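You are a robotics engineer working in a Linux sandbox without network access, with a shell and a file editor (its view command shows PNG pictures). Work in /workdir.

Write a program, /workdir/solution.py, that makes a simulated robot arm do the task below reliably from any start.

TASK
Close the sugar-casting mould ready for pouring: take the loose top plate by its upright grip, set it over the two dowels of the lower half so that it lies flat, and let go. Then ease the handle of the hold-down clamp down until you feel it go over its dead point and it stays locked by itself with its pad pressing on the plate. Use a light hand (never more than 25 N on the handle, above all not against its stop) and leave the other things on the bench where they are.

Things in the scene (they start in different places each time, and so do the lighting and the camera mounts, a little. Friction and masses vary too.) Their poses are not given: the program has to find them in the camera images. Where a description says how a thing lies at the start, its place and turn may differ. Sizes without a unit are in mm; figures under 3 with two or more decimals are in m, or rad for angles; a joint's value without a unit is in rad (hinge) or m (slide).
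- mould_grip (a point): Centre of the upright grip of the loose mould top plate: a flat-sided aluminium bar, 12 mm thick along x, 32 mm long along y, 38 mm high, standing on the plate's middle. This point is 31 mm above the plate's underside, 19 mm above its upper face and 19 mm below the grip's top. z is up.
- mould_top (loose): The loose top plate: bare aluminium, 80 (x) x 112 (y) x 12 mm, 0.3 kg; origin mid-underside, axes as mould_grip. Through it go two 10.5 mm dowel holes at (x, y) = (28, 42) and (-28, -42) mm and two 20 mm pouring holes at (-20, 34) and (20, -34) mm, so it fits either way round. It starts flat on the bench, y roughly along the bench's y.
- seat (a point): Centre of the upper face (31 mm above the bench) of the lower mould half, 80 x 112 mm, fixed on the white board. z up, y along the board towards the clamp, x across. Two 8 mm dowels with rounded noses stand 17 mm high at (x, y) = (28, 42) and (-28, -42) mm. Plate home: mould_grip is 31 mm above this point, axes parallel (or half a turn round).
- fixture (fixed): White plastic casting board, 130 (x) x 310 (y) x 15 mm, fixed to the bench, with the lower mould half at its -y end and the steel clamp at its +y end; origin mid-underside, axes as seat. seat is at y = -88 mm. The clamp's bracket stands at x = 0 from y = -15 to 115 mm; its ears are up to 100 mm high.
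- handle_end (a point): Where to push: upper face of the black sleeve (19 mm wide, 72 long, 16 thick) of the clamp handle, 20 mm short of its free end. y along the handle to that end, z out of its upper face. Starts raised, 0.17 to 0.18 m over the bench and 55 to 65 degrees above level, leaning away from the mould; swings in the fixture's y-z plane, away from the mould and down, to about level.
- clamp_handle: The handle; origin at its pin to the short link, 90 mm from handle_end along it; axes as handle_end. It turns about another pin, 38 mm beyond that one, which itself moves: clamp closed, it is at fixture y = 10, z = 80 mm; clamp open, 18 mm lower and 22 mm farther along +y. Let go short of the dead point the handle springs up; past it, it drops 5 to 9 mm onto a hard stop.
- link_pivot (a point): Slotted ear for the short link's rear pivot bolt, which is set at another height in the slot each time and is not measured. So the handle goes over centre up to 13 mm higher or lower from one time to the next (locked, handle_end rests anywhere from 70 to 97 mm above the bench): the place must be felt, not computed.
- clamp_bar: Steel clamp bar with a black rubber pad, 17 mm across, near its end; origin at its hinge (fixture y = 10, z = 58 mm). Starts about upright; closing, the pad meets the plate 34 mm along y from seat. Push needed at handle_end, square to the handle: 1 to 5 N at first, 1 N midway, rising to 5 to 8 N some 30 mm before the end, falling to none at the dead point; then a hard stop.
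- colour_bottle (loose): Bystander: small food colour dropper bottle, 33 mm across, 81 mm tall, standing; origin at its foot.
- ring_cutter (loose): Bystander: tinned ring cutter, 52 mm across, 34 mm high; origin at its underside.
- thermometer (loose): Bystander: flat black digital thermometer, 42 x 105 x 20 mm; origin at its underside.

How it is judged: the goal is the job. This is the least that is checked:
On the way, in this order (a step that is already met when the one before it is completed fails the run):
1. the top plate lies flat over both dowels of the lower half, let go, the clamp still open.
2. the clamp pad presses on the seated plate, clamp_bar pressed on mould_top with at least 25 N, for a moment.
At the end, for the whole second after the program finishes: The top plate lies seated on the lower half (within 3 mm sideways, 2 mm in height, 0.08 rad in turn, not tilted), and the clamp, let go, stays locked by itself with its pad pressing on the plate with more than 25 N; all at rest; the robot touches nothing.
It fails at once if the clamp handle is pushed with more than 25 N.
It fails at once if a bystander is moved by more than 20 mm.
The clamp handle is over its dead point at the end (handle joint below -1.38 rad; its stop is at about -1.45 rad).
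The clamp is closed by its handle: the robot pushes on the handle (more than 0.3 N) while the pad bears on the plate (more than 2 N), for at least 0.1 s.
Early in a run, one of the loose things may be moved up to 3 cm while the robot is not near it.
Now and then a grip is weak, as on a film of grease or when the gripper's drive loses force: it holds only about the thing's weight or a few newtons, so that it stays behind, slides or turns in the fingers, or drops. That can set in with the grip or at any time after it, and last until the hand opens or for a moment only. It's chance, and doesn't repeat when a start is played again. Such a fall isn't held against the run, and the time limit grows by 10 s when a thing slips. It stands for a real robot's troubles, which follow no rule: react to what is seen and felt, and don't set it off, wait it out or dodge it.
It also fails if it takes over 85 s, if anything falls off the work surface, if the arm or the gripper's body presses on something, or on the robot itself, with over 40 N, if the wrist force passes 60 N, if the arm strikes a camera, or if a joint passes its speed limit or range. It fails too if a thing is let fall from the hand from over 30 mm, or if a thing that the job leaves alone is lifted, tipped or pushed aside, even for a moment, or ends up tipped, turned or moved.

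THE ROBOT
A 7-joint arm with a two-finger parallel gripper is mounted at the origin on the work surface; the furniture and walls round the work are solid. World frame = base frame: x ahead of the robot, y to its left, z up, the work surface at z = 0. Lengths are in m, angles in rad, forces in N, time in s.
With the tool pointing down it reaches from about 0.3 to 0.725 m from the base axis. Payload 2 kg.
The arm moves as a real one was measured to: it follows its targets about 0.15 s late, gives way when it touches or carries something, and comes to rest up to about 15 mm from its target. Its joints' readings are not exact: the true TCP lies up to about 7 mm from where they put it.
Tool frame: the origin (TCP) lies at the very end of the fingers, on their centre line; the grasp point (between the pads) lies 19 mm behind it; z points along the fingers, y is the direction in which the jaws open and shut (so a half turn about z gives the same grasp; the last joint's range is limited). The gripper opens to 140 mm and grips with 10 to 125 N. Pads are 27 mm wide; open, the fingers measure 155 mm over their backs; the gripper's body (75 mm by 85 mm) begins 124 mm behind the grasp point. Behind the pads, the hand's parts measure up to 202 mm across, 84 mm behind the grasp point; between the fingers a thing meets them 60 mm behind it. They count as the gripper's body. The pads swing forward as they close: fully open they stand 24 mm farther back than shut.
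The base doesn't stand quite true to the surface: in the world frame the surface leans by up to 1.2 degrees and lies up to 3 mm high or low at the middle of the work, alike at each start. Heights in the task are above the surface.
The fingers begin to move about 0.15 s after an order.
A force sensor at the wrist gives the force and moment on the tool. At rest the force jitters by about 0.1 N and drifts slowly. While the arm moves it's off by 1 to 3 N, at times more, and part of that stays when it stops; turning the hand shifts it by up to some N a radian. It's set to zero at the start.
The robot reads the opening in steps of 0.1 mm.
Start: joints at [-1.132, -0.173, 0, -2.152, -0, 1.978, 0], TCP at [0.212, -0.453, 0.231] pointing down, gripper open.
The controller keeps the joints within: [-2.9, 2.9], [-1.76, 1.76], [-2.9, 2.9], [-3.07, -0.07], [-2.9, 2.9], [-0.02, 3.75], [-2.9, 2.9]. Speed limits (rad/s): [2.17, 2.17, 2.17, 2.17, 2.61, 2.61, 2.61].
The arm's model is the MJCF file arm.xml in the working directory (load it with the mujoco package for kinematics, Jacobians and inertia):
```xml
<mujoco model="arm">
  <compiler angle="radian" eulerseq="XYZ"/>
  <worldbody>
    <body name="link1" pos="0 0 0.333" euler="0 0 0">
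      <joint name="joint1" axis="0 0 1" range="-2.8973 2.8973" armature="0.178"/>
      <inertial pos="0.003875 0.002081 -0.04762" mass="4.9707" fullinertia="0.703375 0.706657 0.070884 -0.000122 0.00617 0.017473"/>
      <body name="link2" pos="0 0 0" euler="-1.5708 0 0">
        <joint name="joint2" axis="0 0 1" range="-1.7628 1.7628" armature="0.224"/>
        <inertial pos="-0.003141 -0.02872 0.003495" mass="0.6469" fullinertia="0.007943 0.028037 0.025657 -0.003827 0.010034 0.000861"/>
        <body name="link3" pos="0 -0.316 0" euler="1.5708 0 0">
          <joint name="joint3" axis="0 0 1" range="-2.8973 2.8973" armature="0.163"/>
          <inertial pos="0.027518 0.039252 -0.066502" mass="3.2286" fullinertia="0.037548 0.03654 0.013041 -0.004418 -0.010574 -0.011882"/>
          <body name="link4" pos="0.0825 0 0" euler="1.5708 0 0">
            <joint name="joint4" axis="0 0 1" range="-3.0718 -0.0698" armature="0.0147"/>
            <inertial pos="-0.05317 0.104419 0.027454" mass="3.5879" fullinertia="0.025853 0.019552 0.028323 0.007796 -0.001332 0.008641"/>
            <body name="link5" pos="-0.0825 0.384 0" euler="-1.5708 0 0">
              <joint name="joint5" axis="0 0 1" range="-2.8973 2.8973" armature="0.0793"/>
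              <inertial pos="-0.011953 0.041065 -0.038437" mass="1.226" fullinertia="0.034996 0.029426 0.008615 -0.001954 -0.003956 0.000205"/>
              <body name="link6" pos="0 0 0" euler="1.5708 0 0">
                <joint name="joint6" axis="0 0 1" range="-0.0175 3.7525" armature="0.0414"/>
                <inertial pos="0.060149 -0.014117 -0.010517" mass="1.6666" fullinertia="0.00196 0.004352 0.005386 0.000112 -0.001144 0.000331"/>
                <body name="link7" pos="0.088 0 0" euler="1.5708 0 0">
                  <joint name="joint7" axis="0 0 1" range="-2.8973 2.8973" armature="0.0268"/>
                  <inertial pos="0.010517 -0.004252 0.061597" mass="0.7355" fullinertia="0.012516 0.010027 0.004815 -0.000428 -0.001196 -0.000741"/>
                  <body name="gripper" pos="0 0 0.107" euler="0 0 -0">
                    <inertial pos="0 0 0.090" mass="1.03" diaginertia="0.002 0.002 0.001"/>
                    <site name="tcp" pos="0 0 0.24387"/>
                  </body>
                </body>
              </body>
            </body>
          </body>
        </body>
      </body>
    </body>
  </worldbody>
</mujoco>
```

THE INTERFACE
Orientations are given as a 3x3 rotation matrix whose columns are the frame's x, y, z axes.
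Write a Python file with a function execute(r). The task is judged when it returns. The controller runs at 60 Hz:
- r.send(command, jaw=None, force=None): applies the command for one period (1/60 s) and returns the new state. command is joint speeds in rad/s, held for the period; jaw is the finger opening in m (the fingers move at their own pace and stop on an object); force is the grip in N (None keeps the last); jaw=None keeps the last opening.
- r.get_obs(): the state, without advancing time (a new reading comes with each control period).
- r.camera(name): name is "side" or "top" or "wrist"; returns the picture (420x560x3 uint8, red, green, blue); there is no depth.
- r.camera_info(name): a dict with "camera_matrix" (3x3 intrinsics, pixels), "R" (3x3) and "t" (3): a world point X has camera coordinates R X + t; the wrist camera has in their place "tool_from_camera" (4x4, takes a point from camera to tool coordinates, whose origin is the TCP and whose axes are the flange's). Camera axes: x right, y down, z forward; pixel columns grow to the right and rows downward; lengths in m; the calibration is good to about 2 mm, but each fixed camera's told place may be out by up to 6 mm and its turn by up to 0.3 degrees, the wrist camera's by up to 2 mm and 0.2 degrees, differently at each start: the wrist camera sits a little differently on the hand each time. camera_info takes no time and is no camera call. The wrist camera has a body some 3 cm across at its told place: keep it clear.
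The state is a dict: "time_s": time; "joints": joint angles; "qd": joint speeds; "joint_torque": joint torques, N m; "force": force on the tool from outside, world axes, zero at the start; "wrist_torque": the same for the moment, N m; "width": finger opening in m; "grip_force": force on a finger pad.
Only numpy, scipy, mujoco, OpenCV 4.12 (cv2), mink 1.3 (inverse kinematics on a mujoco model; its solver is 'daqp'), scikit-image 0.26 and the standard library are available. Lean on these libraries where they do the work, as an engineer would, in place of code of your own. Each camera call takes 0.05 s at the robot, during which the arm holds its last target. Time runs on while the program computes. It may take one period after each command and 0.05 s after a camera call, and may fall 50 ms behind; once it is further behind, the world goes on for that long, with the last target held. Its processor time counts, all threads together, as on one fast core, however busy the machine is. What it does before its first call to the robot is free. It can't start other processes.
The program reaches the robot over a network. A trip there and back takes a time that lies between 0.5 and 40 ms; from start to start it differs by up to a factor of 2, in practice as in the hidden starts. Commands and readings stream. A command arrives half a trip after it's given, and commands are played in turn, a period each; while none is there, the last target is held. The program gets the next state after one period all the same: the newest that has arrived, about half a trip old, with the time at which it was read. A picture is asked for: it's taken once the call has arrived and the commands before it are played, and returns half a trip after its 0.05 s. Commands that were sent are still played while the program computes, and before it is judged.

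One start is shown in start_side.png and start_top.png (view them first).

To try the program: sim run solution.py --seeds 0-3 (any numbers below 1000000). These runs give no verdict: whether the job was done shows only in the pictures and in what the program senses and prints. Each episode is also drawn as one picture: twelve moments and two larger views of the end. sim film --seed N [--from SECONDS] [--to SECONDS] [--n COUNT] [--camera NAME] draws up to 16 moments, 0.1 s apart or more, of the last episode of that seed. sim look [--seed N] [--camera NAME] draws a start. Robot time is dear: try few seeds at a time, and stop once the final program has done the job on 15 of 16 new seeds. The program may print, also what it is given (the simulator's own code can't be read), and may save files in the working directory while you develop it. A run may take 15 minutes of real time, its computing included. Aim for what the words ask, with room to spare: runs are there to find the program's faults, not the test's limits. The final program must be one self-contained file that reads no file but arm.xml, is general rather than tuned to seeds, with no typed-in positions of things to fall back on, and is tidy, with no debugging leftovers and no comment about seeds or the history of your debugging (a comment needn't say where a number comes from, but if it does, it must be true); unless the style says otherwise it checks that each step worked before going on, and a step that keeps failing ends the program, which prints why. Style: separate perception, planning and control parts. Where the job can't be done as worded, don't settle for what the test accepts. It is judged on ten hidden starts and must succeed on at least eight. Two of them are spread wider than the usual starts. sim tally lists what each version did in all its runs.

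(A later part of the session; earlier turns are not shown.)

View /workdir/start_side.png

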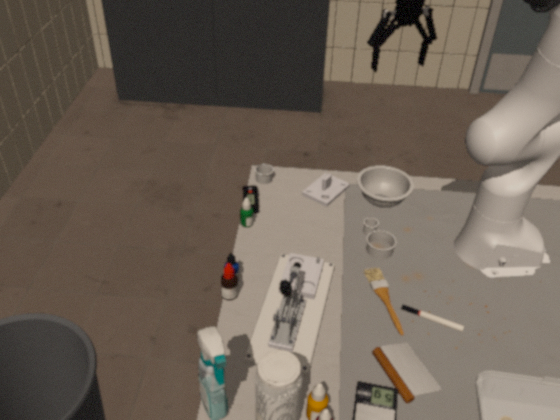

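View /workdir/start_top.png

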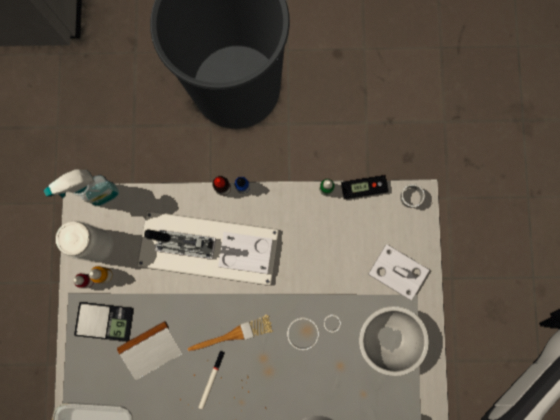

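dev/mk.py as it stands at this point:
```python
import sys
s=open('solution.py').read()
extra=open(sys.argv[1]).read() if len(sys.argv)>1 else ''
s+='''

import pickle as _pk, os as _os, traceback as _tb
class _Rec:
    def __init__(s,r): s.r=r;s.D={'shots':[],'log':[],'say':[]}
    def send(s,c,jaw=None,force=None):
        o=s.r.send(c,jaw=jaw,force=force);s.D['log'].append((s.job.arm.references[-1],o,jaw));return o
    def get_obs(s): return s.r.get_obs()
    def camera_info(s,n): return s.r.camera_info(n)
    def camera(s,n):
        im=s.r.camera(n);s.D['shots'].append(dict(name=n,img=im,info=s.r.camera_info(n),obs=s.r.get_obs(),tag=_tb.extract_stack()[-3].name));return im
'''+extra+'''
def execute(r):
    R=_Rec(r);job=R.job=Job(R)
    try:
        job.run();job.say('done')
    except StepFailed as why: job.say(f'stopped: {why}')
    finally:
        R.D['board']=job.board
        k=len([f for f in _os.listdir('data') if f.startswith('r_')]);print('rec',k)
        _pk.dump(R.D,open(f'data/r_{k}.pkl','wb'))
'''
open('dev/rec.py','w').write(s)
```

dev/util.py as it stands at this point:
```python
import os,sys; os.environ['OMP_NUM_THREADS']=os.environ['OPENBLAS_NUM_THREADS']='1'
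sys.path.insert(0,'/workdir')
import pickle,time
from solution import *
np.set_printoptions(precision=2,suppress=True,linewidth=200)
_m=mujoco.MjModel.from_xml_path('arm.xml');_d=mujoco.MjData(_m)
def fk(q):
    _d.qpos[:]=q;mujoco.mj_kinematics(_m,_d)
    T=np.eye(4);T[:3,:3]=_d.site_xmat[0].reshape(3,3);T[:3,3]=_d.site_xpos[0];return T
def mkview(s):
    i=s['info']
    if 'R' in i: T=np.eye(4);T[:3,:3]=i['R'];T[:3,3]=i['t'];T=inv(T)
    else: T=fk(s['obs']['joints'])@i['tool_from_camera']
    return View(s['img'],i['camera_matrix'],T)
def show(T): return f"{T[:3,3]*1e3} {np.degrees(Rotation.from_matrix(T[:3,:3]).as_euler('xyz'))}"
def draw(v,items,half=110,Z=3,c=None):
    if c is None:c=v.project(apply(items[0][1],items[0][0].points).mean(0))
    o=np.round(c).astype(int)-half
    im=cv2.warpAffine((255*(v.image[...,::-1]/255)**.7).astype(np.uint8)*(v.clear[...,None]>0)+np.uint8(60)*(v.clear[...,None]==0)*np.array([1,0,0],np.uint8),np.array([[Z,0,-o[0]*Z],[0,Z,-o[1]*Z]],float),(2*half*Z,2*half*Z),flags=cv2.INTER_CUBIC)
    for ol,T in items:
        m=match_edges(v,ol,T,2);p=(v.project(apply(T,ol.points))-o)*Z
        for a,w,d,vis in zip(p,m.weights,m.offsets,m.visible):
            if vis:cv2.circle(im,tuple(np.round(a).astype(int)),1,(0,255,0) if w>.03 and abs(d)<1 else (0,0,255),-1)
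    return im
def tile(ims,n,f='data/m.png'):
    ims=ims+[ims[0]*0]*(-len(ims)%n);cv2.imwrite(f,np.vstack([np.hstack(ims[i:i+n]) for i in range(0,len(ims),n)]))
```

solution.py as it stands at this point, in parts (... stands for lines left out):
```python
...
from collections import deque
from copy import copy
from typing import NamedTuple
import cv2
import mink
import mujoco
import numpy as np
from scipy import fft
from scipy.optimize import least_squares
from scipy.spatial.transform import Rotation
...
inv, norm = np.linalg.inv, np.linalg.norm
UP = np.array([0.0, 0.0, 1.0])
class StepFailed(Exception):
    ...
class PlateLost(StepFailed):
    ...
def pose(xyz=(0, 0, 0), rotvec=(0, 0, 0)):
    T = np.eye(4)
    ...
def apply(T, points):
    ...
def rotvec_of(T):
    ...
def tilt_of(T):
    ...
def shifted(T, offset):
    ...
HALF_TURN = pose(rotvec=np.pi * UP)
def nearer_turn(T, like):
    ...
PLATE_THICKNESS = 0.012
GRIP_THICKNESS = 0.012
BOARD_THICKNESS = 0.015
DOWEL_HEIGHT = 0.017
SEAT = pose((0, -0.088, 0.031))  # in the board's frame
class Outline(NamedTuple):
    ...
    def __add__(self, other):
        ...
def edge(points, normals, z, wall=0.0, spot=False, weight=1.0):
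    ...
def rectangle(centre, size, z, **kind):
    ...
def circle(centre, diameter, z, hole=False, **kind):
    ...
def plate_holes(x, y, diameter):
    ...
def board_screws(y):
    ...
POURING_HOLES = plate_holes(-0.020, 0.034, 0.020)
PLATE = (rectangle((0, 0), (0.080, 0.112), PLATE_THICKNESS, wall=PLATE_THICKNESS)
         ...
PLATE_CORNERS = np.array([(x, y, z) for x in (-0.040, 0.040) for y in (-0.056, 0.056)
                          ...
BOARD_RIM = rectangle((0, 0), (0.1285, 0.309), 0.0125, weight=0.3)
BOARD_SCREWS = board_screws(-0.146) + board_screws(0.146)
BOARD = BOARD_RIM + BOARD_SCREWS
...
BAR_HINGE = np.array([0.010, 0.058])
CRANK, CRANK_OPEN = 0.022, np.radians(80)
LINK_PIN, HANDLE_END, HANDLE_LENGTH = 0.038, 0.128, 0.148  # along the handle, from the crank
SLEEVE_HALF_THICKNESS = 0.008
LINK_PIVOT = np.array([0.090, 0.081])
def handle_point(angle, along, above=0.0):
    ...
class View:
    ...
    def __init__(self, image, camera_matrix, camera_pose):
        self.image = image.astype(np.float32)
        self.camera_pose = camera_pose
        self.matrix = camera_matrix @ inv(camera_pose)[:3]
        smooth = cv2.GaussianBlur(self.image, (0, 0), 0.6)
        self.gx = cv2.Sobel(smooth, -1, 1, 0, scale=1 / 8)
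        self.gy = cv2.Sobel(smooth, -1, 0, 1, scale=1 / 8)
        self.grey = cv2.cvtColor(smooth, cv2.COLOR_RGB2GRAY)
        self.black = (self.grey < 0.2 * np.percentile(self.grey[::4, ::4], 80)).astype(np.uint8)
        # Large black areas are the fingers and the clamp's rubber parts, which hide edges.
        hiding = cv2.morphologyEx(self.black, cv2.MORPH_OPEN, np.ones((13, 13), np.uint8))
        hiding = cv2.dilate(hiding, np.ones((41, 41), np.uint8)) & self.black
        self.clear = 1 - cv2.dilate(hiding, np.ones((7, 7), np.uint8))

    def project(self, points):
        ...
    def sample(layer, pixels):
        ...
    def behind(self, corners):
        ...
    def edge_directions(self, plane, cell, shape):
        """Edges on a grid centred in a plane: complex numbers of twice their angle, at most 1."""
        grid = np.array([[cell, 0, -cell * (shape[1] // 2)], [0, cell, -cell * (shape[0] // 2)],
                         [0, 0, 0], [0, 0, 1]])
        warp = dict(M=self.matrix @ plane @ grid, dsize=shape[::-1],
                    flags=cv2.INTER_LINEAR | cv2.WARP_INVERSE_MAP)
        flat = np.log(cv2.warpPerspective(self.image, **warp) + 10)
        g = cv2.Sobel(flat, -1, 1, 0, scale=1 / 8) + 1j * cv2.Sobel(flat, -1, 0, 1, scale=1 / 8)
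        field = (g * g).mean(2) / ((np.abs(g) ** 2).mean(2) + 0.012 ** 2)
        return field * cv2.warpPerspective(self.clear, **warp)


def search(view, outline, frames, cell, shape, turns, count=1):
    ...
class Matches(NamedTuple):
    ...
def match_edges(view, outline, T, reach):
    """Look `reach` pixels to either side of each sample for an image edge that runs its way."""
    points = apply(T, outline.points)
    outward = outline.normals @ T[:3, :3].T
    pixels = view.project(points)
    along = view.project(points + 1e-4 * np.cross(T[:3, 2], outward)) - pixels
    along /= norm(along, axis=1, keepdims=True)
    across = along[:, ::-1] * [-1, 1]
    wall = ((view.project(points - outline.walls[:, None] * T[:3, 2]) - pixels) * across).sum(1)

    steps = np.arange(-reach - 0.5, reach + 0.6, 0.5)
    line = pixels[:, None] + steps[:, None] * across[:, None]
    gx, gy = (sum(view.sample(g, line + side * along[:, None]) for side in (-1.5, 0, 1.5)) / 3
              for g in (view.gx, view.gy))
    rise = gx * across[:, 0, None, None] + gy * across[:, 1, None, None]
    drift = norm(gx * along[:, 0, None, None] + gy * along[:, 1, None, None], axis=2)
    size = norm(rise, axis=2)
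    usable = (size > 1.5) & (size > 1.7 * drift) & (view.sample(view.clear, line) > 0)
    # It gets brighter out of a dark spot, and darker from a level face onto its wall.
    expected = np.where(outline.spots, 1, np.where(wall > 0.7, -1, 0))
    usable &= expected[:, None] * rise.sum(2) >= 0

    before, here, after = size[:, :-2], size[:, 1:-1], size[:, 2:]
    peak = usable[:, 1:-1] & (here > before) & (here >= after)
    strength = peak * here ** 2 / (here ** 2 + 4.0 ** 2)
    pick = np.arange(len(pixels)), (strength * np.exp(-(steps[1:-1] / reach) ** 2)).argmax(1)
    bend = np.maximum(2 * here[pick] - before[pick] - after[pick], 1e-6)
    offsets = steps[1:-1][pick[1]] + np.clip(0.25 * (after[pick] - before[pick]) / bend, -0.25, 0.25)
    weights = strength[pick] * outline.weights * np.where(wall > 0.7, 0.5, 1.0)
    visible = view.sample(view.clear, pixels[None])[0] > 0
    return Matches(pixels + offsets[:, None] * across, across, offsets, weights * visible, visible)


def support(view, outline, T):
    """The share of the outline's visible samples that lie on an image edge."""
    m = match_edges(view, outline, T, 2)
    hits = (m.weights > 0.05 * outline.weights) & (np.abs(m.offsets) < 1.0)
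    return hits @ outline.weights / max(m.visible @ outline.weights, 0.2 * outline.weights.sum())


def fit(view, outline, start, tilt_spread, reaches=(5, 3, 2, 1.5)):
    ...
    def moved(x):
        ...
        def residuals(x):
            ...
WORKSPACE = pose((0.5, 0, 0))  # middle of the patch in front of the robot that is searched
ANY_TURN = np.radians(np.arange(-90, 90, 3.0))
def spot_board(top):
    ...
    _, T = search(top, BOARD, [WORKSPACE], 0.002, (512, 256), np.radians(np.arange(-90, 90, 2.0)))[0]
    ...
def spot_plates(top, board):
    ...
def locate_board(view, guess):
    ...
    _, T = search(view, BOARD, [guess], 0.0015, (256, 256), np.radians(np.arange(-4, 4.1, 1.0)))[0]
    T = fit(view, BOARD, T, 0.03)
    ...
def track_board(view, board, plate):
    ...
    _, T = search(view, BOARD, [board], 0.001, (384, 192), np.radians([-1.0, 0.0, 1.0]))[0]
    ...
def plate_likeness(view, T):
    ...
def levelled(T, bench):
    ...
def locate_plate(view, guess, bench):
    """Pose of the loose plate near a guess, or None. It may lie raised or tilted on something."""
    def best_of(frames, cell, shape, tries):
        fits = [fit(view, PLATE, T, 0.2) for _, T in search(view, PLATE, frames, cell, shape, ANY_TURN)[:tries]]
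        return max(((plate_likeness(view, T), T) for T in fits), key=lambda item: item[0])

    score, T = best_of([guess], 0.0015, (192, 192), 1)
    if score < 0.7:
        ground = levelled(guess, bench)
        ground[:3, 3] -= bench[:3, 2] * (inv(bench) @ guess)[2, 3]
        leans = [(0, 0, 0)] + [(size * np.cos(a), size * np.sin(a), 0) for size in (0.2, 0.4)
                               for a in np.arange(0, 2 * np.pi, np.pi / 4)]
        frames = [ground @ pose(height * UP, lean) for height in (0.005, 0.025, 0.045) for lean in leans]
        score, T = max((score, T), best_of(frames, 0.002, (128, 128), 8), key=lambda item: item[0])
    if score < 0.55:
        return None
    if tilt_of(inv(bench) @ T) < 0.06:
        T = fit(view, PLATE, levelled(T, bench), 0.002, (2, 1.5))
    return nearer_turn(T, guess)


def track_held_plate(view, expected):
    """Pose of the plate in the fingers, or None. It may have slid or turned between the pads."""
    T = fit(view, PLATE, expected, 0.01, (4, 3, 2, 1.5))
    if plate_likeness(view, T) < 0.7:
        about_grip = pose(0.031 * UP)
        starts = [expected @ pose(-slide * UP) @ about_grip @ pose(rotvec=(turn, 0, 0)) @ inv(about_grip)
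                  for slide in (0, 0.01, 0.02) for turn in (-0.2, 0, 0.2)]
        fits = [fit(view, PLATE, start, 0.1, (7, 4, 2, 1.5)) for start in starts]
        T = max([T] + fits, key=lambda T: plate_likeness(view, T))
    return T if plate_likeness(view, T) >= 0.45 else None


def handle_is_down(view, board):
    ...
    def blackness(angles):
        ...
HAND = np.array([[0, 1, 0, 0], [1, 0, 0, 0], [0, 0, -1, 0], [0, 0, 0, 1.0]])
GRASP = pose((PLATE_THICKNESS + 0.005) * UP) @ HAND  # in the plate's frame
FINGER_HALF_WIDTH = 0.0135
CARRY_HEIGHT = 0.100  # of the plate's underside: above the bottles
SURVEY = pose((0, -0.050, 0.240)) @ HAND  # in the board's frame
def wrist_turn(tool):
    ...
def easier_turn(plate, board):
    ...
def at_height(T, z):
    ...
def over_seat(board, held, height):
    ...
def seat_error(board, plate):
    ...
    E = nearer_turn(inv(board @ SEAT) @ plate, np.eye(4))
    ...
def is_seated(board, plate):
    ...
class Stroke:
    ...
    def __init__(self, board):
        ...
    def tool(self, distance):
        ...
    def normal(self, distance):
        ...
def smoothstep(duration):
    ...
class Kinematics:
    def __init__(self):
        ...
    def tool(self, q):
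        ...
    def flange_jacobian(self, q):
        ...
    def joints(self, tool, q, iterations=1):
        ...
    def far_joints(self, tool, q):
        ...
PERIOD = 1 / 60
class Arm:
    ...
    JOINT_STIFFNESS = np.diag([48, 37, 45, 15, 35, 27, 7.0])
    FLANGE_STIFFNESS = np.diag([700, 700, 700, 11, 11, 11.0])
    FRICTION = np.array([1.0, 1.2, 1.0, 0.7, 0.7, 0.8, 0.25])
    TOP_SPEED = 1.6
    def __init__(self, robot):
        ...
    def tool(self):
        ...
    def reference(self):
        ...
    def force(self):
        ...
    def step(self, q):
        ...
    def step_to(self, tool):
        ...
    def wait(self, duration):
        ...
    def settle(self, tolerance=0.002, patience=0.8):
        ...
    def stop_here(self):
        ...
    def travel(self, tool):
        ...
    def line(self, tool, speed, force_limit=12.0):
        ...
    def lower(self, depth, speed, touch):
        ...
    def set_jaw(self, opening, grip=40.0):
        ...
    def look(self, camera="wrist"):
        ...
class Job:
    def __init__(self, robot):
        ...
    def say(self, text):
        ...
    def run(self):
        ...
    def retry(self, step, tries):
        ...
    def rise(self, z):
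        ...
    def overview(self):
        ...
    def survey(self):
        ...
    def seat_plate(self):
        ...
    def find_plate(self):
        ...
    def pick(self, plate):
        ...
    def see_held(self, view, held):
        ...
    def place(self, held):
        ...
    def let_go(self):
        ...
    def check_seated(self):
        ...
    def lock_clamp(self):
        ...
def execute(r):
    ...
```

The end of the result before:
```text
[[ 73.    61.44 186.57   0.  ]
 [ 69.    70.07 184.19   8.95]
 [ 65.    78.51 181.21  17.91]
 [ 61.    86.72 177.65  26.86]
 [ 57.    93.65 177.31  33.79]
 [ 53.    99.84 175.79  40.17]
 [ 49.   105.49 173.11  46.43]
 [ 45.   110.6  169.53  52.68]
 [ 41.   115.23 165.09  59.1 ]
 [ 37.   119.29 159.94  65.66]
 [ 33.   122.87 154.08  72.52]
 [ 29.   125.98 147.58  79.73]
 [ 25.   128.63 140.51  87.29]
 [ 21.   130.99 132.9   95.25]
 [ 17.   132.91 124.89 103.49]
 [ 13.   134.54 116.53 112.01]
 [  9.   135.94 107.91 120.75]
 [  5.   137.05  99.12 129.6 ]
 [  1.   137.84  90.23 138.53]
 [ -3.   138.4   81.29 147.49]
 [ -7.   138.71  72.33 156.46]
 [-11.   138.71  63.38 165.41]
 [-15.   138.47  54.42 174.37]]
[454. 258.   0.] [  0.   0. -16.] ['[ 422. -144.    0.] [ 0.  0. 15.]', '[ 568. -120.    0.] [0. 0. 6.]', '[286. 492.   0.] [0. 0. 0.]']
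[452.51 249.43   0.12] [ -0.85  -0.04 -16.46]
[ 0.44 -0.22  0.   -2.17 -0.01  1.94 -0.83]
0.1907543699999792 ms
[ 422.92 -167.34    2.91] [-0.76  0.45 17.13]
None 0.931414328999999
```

```bash
cd /workdir; python dev/mk.py; sim run dev/rec.py --seeds 0
```

```text
seed 0: stopped at 85.00 s: out of time (85.0 s, 17.94 s of it while the program computed)
  peaks (forces smoothed over 0.04 s; joint_speed as a share of its limit): {'wrist_N': 6.22, 'joint_speed': 0.48}
  printed:
      7.9 s  board found at [0.454 0.248 0.001]
     15.2 s  the plate is in hand
     18.9 s  align 5.1 35.7 0.008 0.004
     20.7 s  align 0.6 21.8 0.001 0.007
     22.7 s  lowered True -0.1
     24.7 s  seated? [ 0.0017 -0.0013  0.0052  0.094 ]
     24.7 s  the plate does not lie flat over the dowels; trying again
     36.6 s  the plate is in hand
     38.7 s  align 5.1 36.4 0.002 0.004
     40.6 s  align 0.8 21.7 0.000 0.006
     42.7 s  lowered True -0.0
     44.6 s  seated? [0.0007 0.0039 0.0131 0.1382]
     44.6 s  the plate does not lie flat over the dowels; trying again
     54.6 s  the plate is in hand
     56.7 s  align 4.1 36.5 0.001 0.004
     58.5 s  align 1.1 21.8 0.001 0.008
     59.8 s  align 0.9 21.7 0.002 0.004
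     61.8 s  lowered True -0.3
     63.7 s  seated? [ 0.0018 -0.0014  0.0059  0.0875]
     63.7 s  the plate does not lie flat over the dowels; trying again
     73.6 s  the plate is in hand
     75.6 s  align 4.8 36.2 0.002 0.004
     77.4 s  align 0.8 21.8 0.001 0.006
     79.4 s  lowered True -0.3
     81.4 s  seated? [ 0.0016 -0.0015  0.0063  0.0792]
     81.4 s  the plate does not lie flat over the dowels; trying again
    rec 0
seed 0 drawn, picture: /workdir/pics/film_4_0.png
1 run
```

```bash
cd /workdir; cat > dev/t3.py <<'E'
from util import *
D=pickle.load(open('data/r_0.pkl','rb'));B=D['board'];ims=[];print(show(B))
for i,s in enumerate(D['shots'][:12]):
    v=mkview(s);tool=fk(s['obs']['joints']);print(i,s['tag'],s['obs']['time_s'])
    if s['tag']=='place' or (s['tag']=='pick' and s['obs']['width']<.02):
        p=track_held_plate(v,tool@inv(GRASP));print(show(inv(tool@inv(GRASP))@p),plate_likeness(v,p));it=[(PLATE,p)]
        if s['tag']=='place': b=track_board(v,B,p);it+=[(BOARD,b)];print('  board',show(b),support(v.behind(apply(p,PLATE_CORNERS)),BOARD,b))
        ims.append(draw(v,it))
    elif s['tag']=='check_seated' or i in(8,9):
        p=fit(v,PLATE,B@SEAT,.2);p2=fit(v,PLATE,B@SEAT,.002);print(show(p),plate_likeness(v,p),show(p2),plate_likeness(v,p2));ims.append(draw(v,[(PLATE,p)]))
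tile(ims,3)
E
python dev/t3.py
```

View /workdir/data/m.png

```text
[453.77 248.29   0.56] [ -0.86  -0.09 -16.59]
0 overview 0.05
1 survey 7.8583
2 find_plate 10.2583
3 pick 11.9083
4 pick 15.1917
[-1.53  0.79 -0.62] [0.49 0.04 0.08] 0.9700119952019192
5 place 18.9167
[-1.54  1.04 -0.85] [0.35 0.   0.24] 0.8010129281620685
  board [451.22 252.86   0.62] [ -0.87  -0.09 -16.25] 0.929283771532185
6 place 20.6833
[-1.51  1.17 -0.67] [0.61 0.   0.23] 0.8573459505086855
  board [450.96 253.35   0.36] [ -0.87  -0.09 -16.18] 0.9670329670329672
7 check_seated 24.6667
[431.78 167.17  29.43] [  5.71 -15.79 -18.57] 0.5201167396289348 [428.36 168.06  32.63] [ -0.86  -0.08 -16.13] 0.6688555347091932
8 find_plate 26.9083
[428.11 166.47  34.81] [  5.54  -0.12 -16.15] 0.630185532624557 [428.19 165.14  38.94] [ -0.86  -0.08 -15.88] 0.6073066499895768
9 pick 28.95
[422.55 165.    40.83] [ -7.15   8.88 -18.1 ] 0.36188607962801517 [429.78 165.43  32.51] [ -0.86  -0.17 -21.56] 0.1831890899554157
10 pick 30.875
11 pick 31.9583
```

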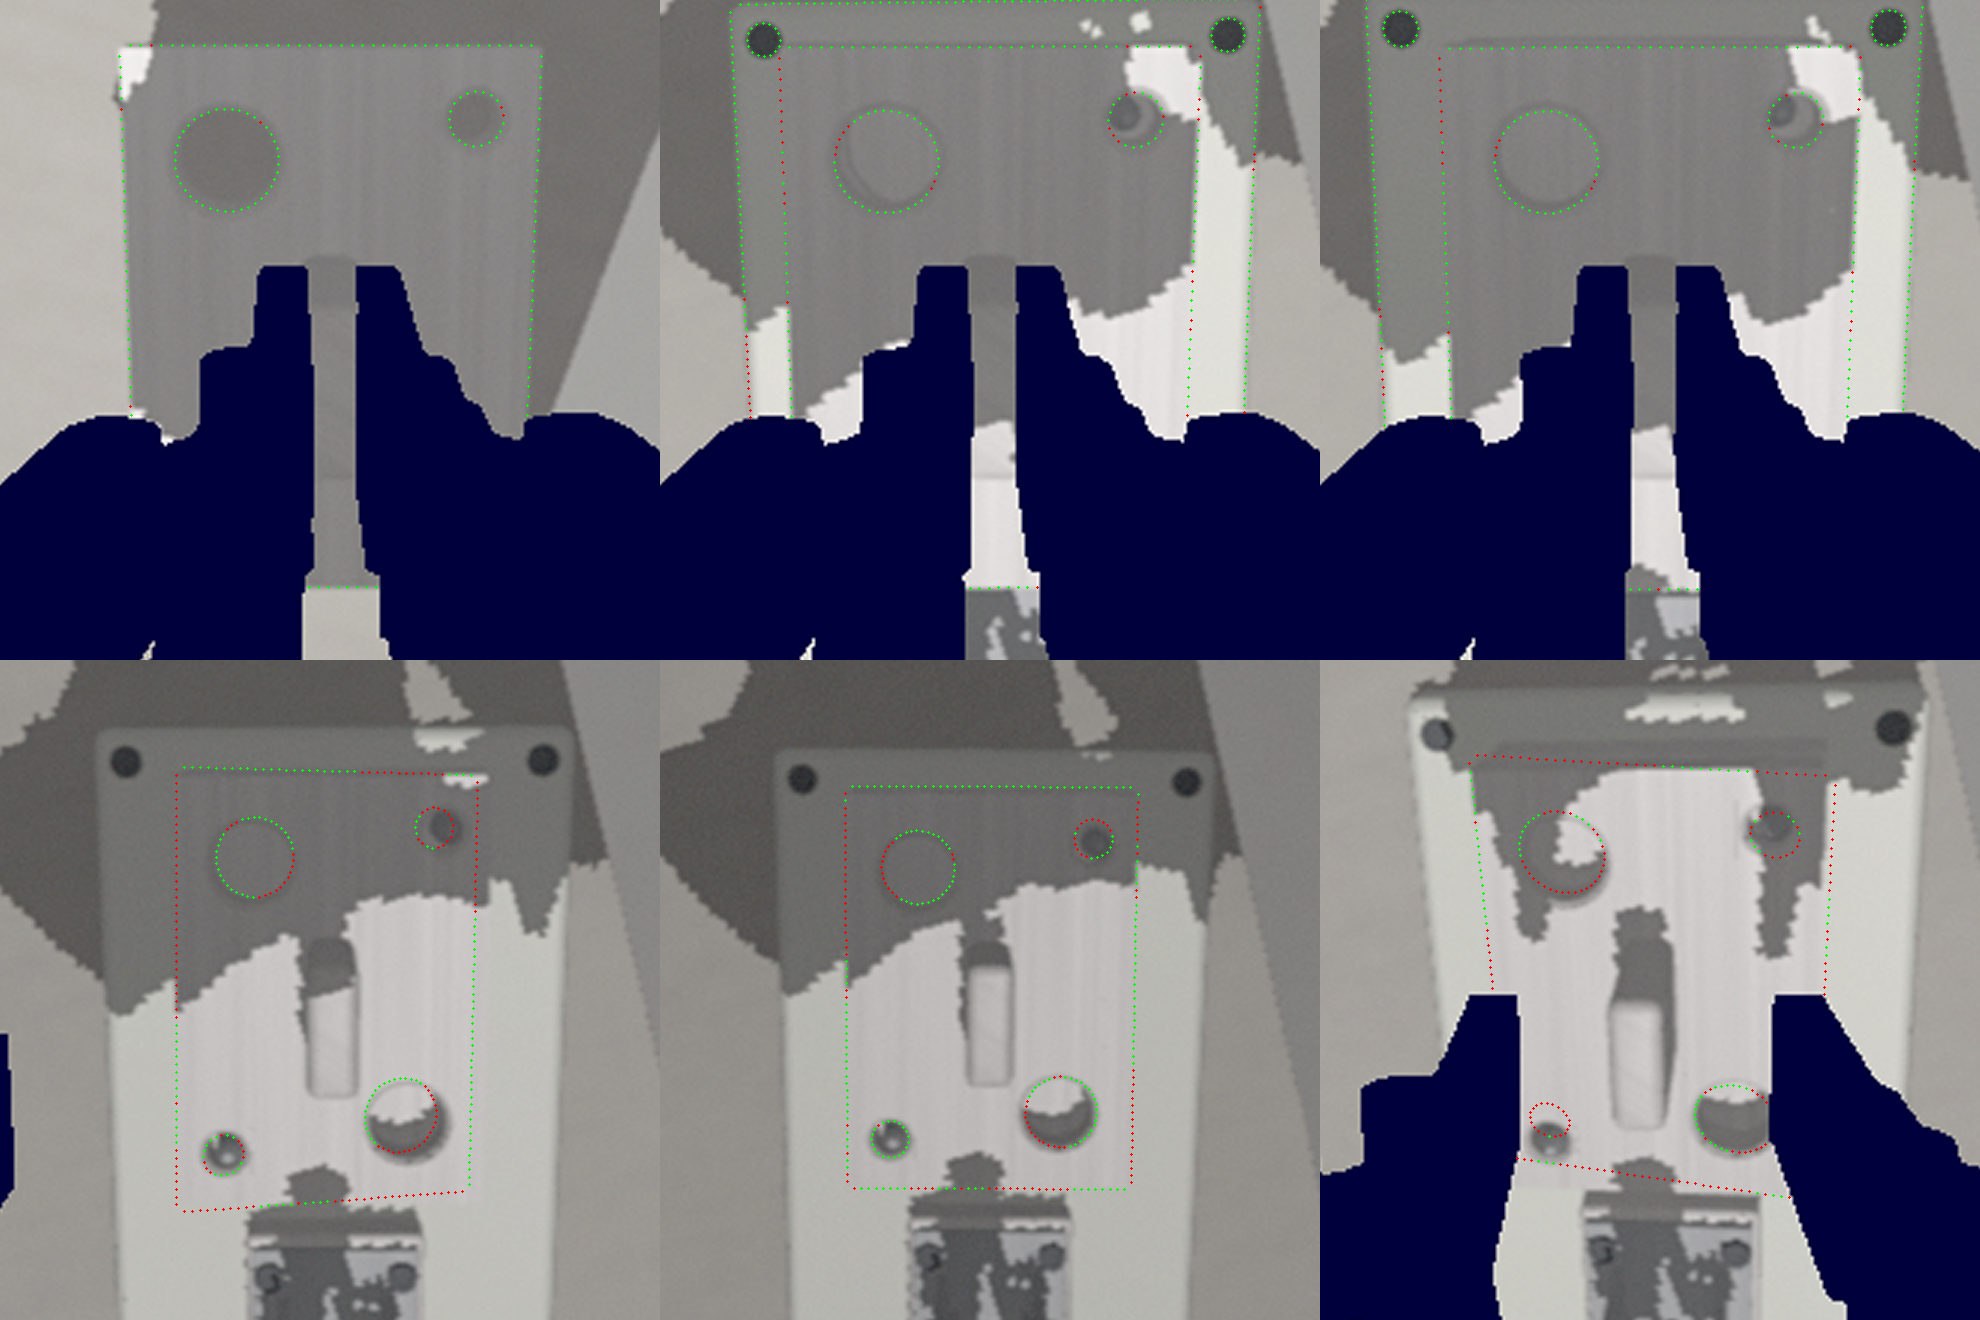

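```bash
cd /workdir; cat > dev/t4.py <<'E'
from util import *
D=pickle.load(open('data/r_0.pkl','rb'));B=D['board']
s=D['shots'][7];im=s['img'].astype(float);v=mkview(s)
c=v.project(apply(B@SEAT,np.array([0,0,.012]))).astype(int);print(c)
for y in (c[1]-45,c[1]+30):
    print(np.round(im[y-4:y+4,c[0]-62:c[0]-42].mean(0).T,0));print(np.round(im[y-4:y+4,c[0]+42:c[0]+62].mean(0).T,0))
for reg in (im[c[1]-50:c[1]-30,c[0]-75:c[0]-60],im[c[1]+20:c[1]+50,c[0]-68:c[0]-56]):
    r=reg.reshape(-1,3);print(r.mean(0));print(np.cov(r.T));
    g=reg-reg.mean((0,1));print('ac',(g[1:]*g[:-1]).mean()/(g*g).mean())
for i in range(8):
    v=mkview(D['shots'][i]);print(np.percentile(v.grey,[2,10,50,80,99]),np.median(np.abs(v.gx),(0,1)))
crop=im[c[1]-100:c[1]+100,c[0]-100:c[0]+100];crop=cv2.GaussianBlur(crop,(0,0),1);L=np.log(crop+5)
a=[(L[...,1]-(L[...,0]+L[...,2])/2)*1500+128,(L[...,2]-L[...,0])*1000+128,(L.mean(2)-4)*200]
tile([cv2.resize(x.clip(0,255).astype(np.uint8),None,fx=3,fy=3) for x in a],3)
E
python dev/t4.py
```

View /workdir/data/m.png

```text
[279 219]
[[81. 79. 81. 80. 80. 80. 81. 80. 80. 81. 80. 79. 80. 82. 80. 78. 78. 79. 79. 80.]
 [81. 79. 80. 80. 80. 80. 80. 80. 80. 81. 80. 79. 79. 80. 79. 77. 76. 78. 78. 79.]
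 [78. 76. 78. 78. 77. 77. 78. 78. 77. 78. 77. 78. 78. 80. 79. 77. 76. 77. 78. 78.]]
[[63. 66. 68. 71. 74. 76. 77. 78. 78. 77. 77. 78. 78. 77. 80. 80. 80. 80. 79. 80.]
 [63. 65. 66. 70. 72. 76. 76. 78. 76. 76. 76. 76. 77. 77. 79. 80. 80. 80. 79. 81.]
 [63. 65. 66. 69. 72. 75. 75. 77. 75. 76. 76. 77. 77. 76. 78. 78. 77. 78. 76. 77.]]
[[170. 170. 171. 171. 170. 171. 170. 171. 170. 170. 171. 170. 171. 171. 173. 172. 172. 170. 170. 174.]
 [169. 169. 170. 169. 169. 169. 170. 169. 169. 169. 170. 169. 169. 169. 170. 168. 169. 167. 167. 170.]
 [162. 163. 163. 163. 163. 163. 163. 162. 162. 162. 163. 162. 164. 165. 168. 168. 166. 165. 166. 169.]]
[[180. 181. 181. 179. 182. 182. 182. 178. 175. 175. 176. 176. 174. 171. 171. 171. 171. 171. 171. 172.]
 [176. 177. 177. 176. 178. 179. 178. 174. 171. 171. 172. 173. 172. 171. 171. 171. 171. 170. 170. 171.]
 [175. 176. 176. 174. 176. 177. 177. 173. 170. 170. 171. 171. 167. 164. 164. 164. 164. 164. 164. 165.]]
[78.44 78.33 75.6 ]
[[17.73 17.97 17.52]
 [17.97 19.49 18.44]
 [17.52 18.44 18.52]]
ac 0.8909833371142536
[169.94 169.28 162.53]
[[1.96 1.46 1.38]
 [1.46 1.96 1.36]
 [1.38 1.36 1.77]]
ac 0.2881542079103364
[ 26.85  63.4   73.49 138.81 225.27] [0.29 0.28 0.28]
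[  3.23   5.6   93.09 117.24 173.29] [0.38 0.38 0.39]
[  3.94   6.52  70.1  129.91 141.37] [0.37 0.36 0.37]
[  6.25   8.75  84.96 155.12 172.36] [0.39 0.38 0.38]
[  7.02   9.45  87.24 160.08 166.98] [0.39 0.38 0.39]
[  5.99   8.47 100.28 148.25 211.11] [0.36 0.37 0.37]
[  5.81   8.25 105.52 146.9  208.64] [0.35 0.36 0.36]
[  3.29   5.47 100.07 120.68 176.67] [0.36 0.36 0.37]
```

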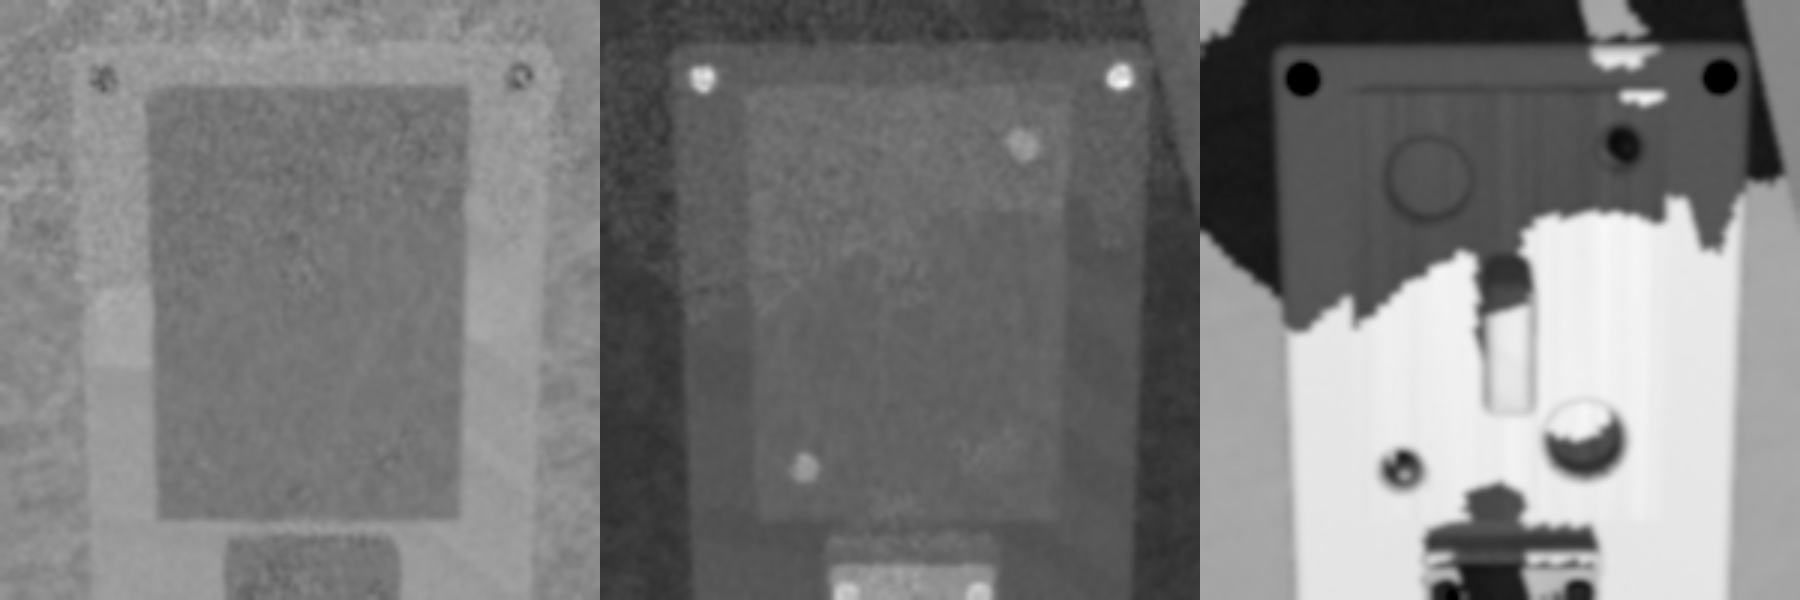

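```bash
cd /workdir; python - <<'E'
s=open('solution.py').read()
a=s.index("        self.image = image.astype");b=s.index("        # Large black areas")
s=s[:a]+'''        self.matrix = camera_matrix @ inv(camera_pose)[:3]
        red, green, blue = cv2.split(image.astype(np.float32) * np.float32(150 / np.percentile(image[::4, ::4], 80)))
        self.grey = cv2.GaussianBlur((red + green + blue) / 3, (0, 0), 0.6)
        # Aluminium and white plastic can be equally bright, but their tints differ, in shadow too.
        tints = [gain * cv2.GaussianBlur(tint / (self.grey + 20), (0, 0), 1.0)
                 for gain, tint in ((500, green - (red + blue) / 2), (200, blue - red))]
        self.layers = cv2.merge([self.grey, *tints])
        self.gx = cv2.Sobel(self.layers, -1, 1, 0, scale=1 / 8)
        self.gy = cv2.Sobel(self.layers, -1, 0, 1, scale=1 / 8)
        self.black = (self.grey < 30).astype(np.uint8)
'''+s[b:]
s=s.replace("flat = np.log(cv2.warpPerspective(self.image, **warp) + 10)","flat = cv2.warpPerspective(self.layers, **warp)")
s=s.replace("(g * g).mean(2) / ((np.abs(g) ** 2).mean(2) + 0.012 ** 2)","(g * g).sum(2) / ((np.abs(g) ** 2).sum(2) + 2.5 ** 2)")
s=s.replace("usable = (size > 1.5)","usable = (size > 1.3)").replace("expected[:, None] * rise.sum(2) >= 0","expected[:, None] * rise[..., 0] > -1").replace("here ** 2 + 4.0 ** 2","here ** 2 + 3.0 ** 2")
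s=s.replace("hits = (m.weights > 0.05 * outline.weights) & (np.abs(m.offsets) < 1.0)","hits = (m.weights > 0) & (np.abs(m.offsets) < 1.0)")
a=s.index("    def best_of(frames");b=s.index("def track_held_plate")
s=s[:a]+'''    def rating(T):  # a tilt is believed only if it explains the picture clearly better
        return plate_likeness(view, T) - 0.07 * (tilt_of(inv(bench) @ T) > 0.02)

    def best_of(frames, cell, shape, tries):
        fits = []
        for _, start in search(view, PLATE, frames, cell, shape, ANY_TURN)[:tries]:
            free = fit(view, PLATE, fit(view, PLATE, start, 0.01, (5, 3)), 0.15, (3, 2, 1.5))
            fits += [free, fit(view, PLATE, levelled(free, bench), 0.001, (3, 2, 1.5))]
        return max(fits, key=rating)

    T = best_of([guess], 0.0015, (192, 192), 1)
    if plate_likeness(view, T) < 0.7:
        ground = levelled(guess, bench)
        ground[:3, 3] -= bench[:3, 2] * (inv(bench) @ guess)[2, 3]
        leans = [(0, 0, 0)] + [(size * np.cos(a), size * np.sin(a), 0) for size in (0.2, 0.4)
                               for a in np.arange(0, 2 * np.pi, np.pi / 4)]
        frames = [ground @ pose(height * UP, lean) for height in (0.005, 0.025, 0.045) for lean in leans]
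        T = max(T, best_of(frames, 0.002, (128, 128), 6), key=rating)
    return nearer_turn(T, guess) if plate_likeness(view, T) >= 0.58 else None


'''+s[b:]
open('solution.py','w').write(s)
u=open('dev/util.py').read()
u=u.replace("    return View(s['img'],i['camera_matrix'],T)","    v=View(s['img'],i['camera_matrix'],T);v.image=s['img'];return v")
open('dev/util.py','w').write(u)
E
cat > dev/t3.py <<'E'
from util import *
D=pickle.load(open('data/r_0.pkl','rb'));B=D['board'];ims=[];print(show(B))
for i,s in enumerate(D['shots']):
    v=mkview(s);tool=fk(s['obs']['joints']);print(i,s['tag'],end=' ')
    if s['tag']=='place' or (s['tag']=='pick' and s['obs']['width']<.02):
        p=track_held_plate(v,tool@inv(GRASP));print(show(inv(tool@inv(GRASP))@p),round(plate_likeness(v,p),2),end=' ');it=[(PLATE,p)]
        if s['tag']=='place': b=track_board(v,B,p);it+=[(BOARD,b)];print('  board',show(b),round(support(v.behind(apply(p,PLATE_CORNERS)),BOARD,b),2),end='')
        if i<12:ims.append(draw(v,it))
    elif i>6:
        t=time.process_time();p=locate_plate(v,B@SEAT,B);t=time.process_time()-t;b=track_board(v,B,p);print(show(inv(b@SEAT)@p),round(plate_likeness(v,p),2),round(t,2),end='')
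        if i<12:ims.append(draw(v,[(PLATE,p)]))
    print()
tile(ims[:6],3)
v=mkview(D['shots'][1]);p=fit(v,PLATE,B@SEAT@pose((0,0,-.012)),.1);print('lower half',plate_likeness(v,p),locate_plate(v,B@SEAT,B))
E
python dev/t3.py
```

View /workdir/data/m.png

```text
[453.77 248.29   0.56] [ -0.86  -0.09 -16.59]
0 overview 
1 survey 
2 find_plate 
3 pick 
4 pick [-1.53  0.79 -0.62] [0.47 0.02 0.09] 0.98 
5 place [-1.53  1.06 -0.89] [ 0.37 -0.    0.2 ] 0.84   board [451.17 252.9    0.54] [ -0.87  -0.09 -16.23] 0.94
6 place [-1.49  1.17 -0.64] [ 0.55 -0.01  0.22] 0.9   board [450.95 253.35   0.32] [ -0.87  -0.09 -16.18] 0.97
7 check_seated [1.27 0.53 0.5 ] [0.03 0.   0.04] 0.73 0.44
8 find_plate [1.21 0.7  0.38] [0.15 0.57 0.12] 0.78 0.09
9 pick [ 1.05 -0.18  1.62] [ 0.    0.   -0.03] 0.72 0.09
10 pick [1.2  0.49 0.45] [0.41 0.21 0.28] 0.79 0.12
11 pick [1.21 0.52 0.54] [0.01 0.   0.26] 0.76 0.1
12 pick [-1.39  0.99 -0.83] [ 0.25 -0.    0.09] 0.79 
13 place [-1.4   0.87 -0.65] [0.3  0.   0.19] 0.85   board [451.27 252.78   0.37] [ -0.87  -0.09 -16.28] 0.93
14 place [-1.37  0.88 -0.4 ] [0.51 0.   0.16] 0.88   board [450.98 253.31   0.45] [ -0.87  -0.09 -16.19] 0.96
15 check_seated [1.02 0.89 0.31] [1.28 2.39 0.17] 0.79 0.09
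16 find_plate [1.14 0.7  0.39] [ 0.12  0.95 -0.02] 0.73 0.09
17 pick [1.35 0.27 0.3 ] [0.01 0.   0.26] 0.67 0.84
18 pick [1.1  0.59 0.32] [0.01 0.   0.31] 0.77 0.09
19 pick [-1.36  1.49 -0.47] [0.18 0.   0.05] 0.78 
20 place [-1.39  1.28 -0.18] [ 0.32 -0.    0.23] 0.86   board [451.13 252.82   0.38] [ -0.87  -0.09 -16.24] 0.95
21 place [-1.39  1.45  0.08] [0.68 0.   0.21] 0.88   board [450.91 253.39   0.44] [ -0.87  -0.09 -16.17] 0.96
22 place [-1.36  1.2  -0.37] [ 0.12 -0.04  0.16] 0.83   board [450.93 253.35   0.35] [ -0.87  -0.09 -16.18] 0.97
23 check_seated [1.22 0.7  0.16] [0.03 0.   0.09] 0.75 0.39
24 find_plate [1.19 0.74 0.37] [0.03 0.   0.08] 0.77 0.1
25 pick [0.8  0.03 1.74] [0.   0.   0.01] 0.74 0.09
26 pick [1.01 0.8  0.28] [ 0.68 -0.11  0.35] 0.77 0.09
27 pick [-1.35  1.39 -1.31] [0.2  0.   0.03] 0.82 
28 place [-1.35  1.25 -1.13] [0.28 0.   0.1 ] 0.84   board [451.21 252.8    0.5 ] [ -0.87  -0.09 -16.27] 0.93
29 place [-1.36  1.34 -0.76] [ 0.5  -0.03  0.21] 0.88   board [450.94 253.36   0.46] [ -0.87  -0.09 -16.18] 0.96
30 check_seated [ 1.22  0.72 -0.02] [0.62 0.64 0.17] 0.77 0.09
31 find_plate [1.23 0.44 0.49] [-0.43  1.02  0.08] 0.76 0.08
lower half 0.43912862205545133 None
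```

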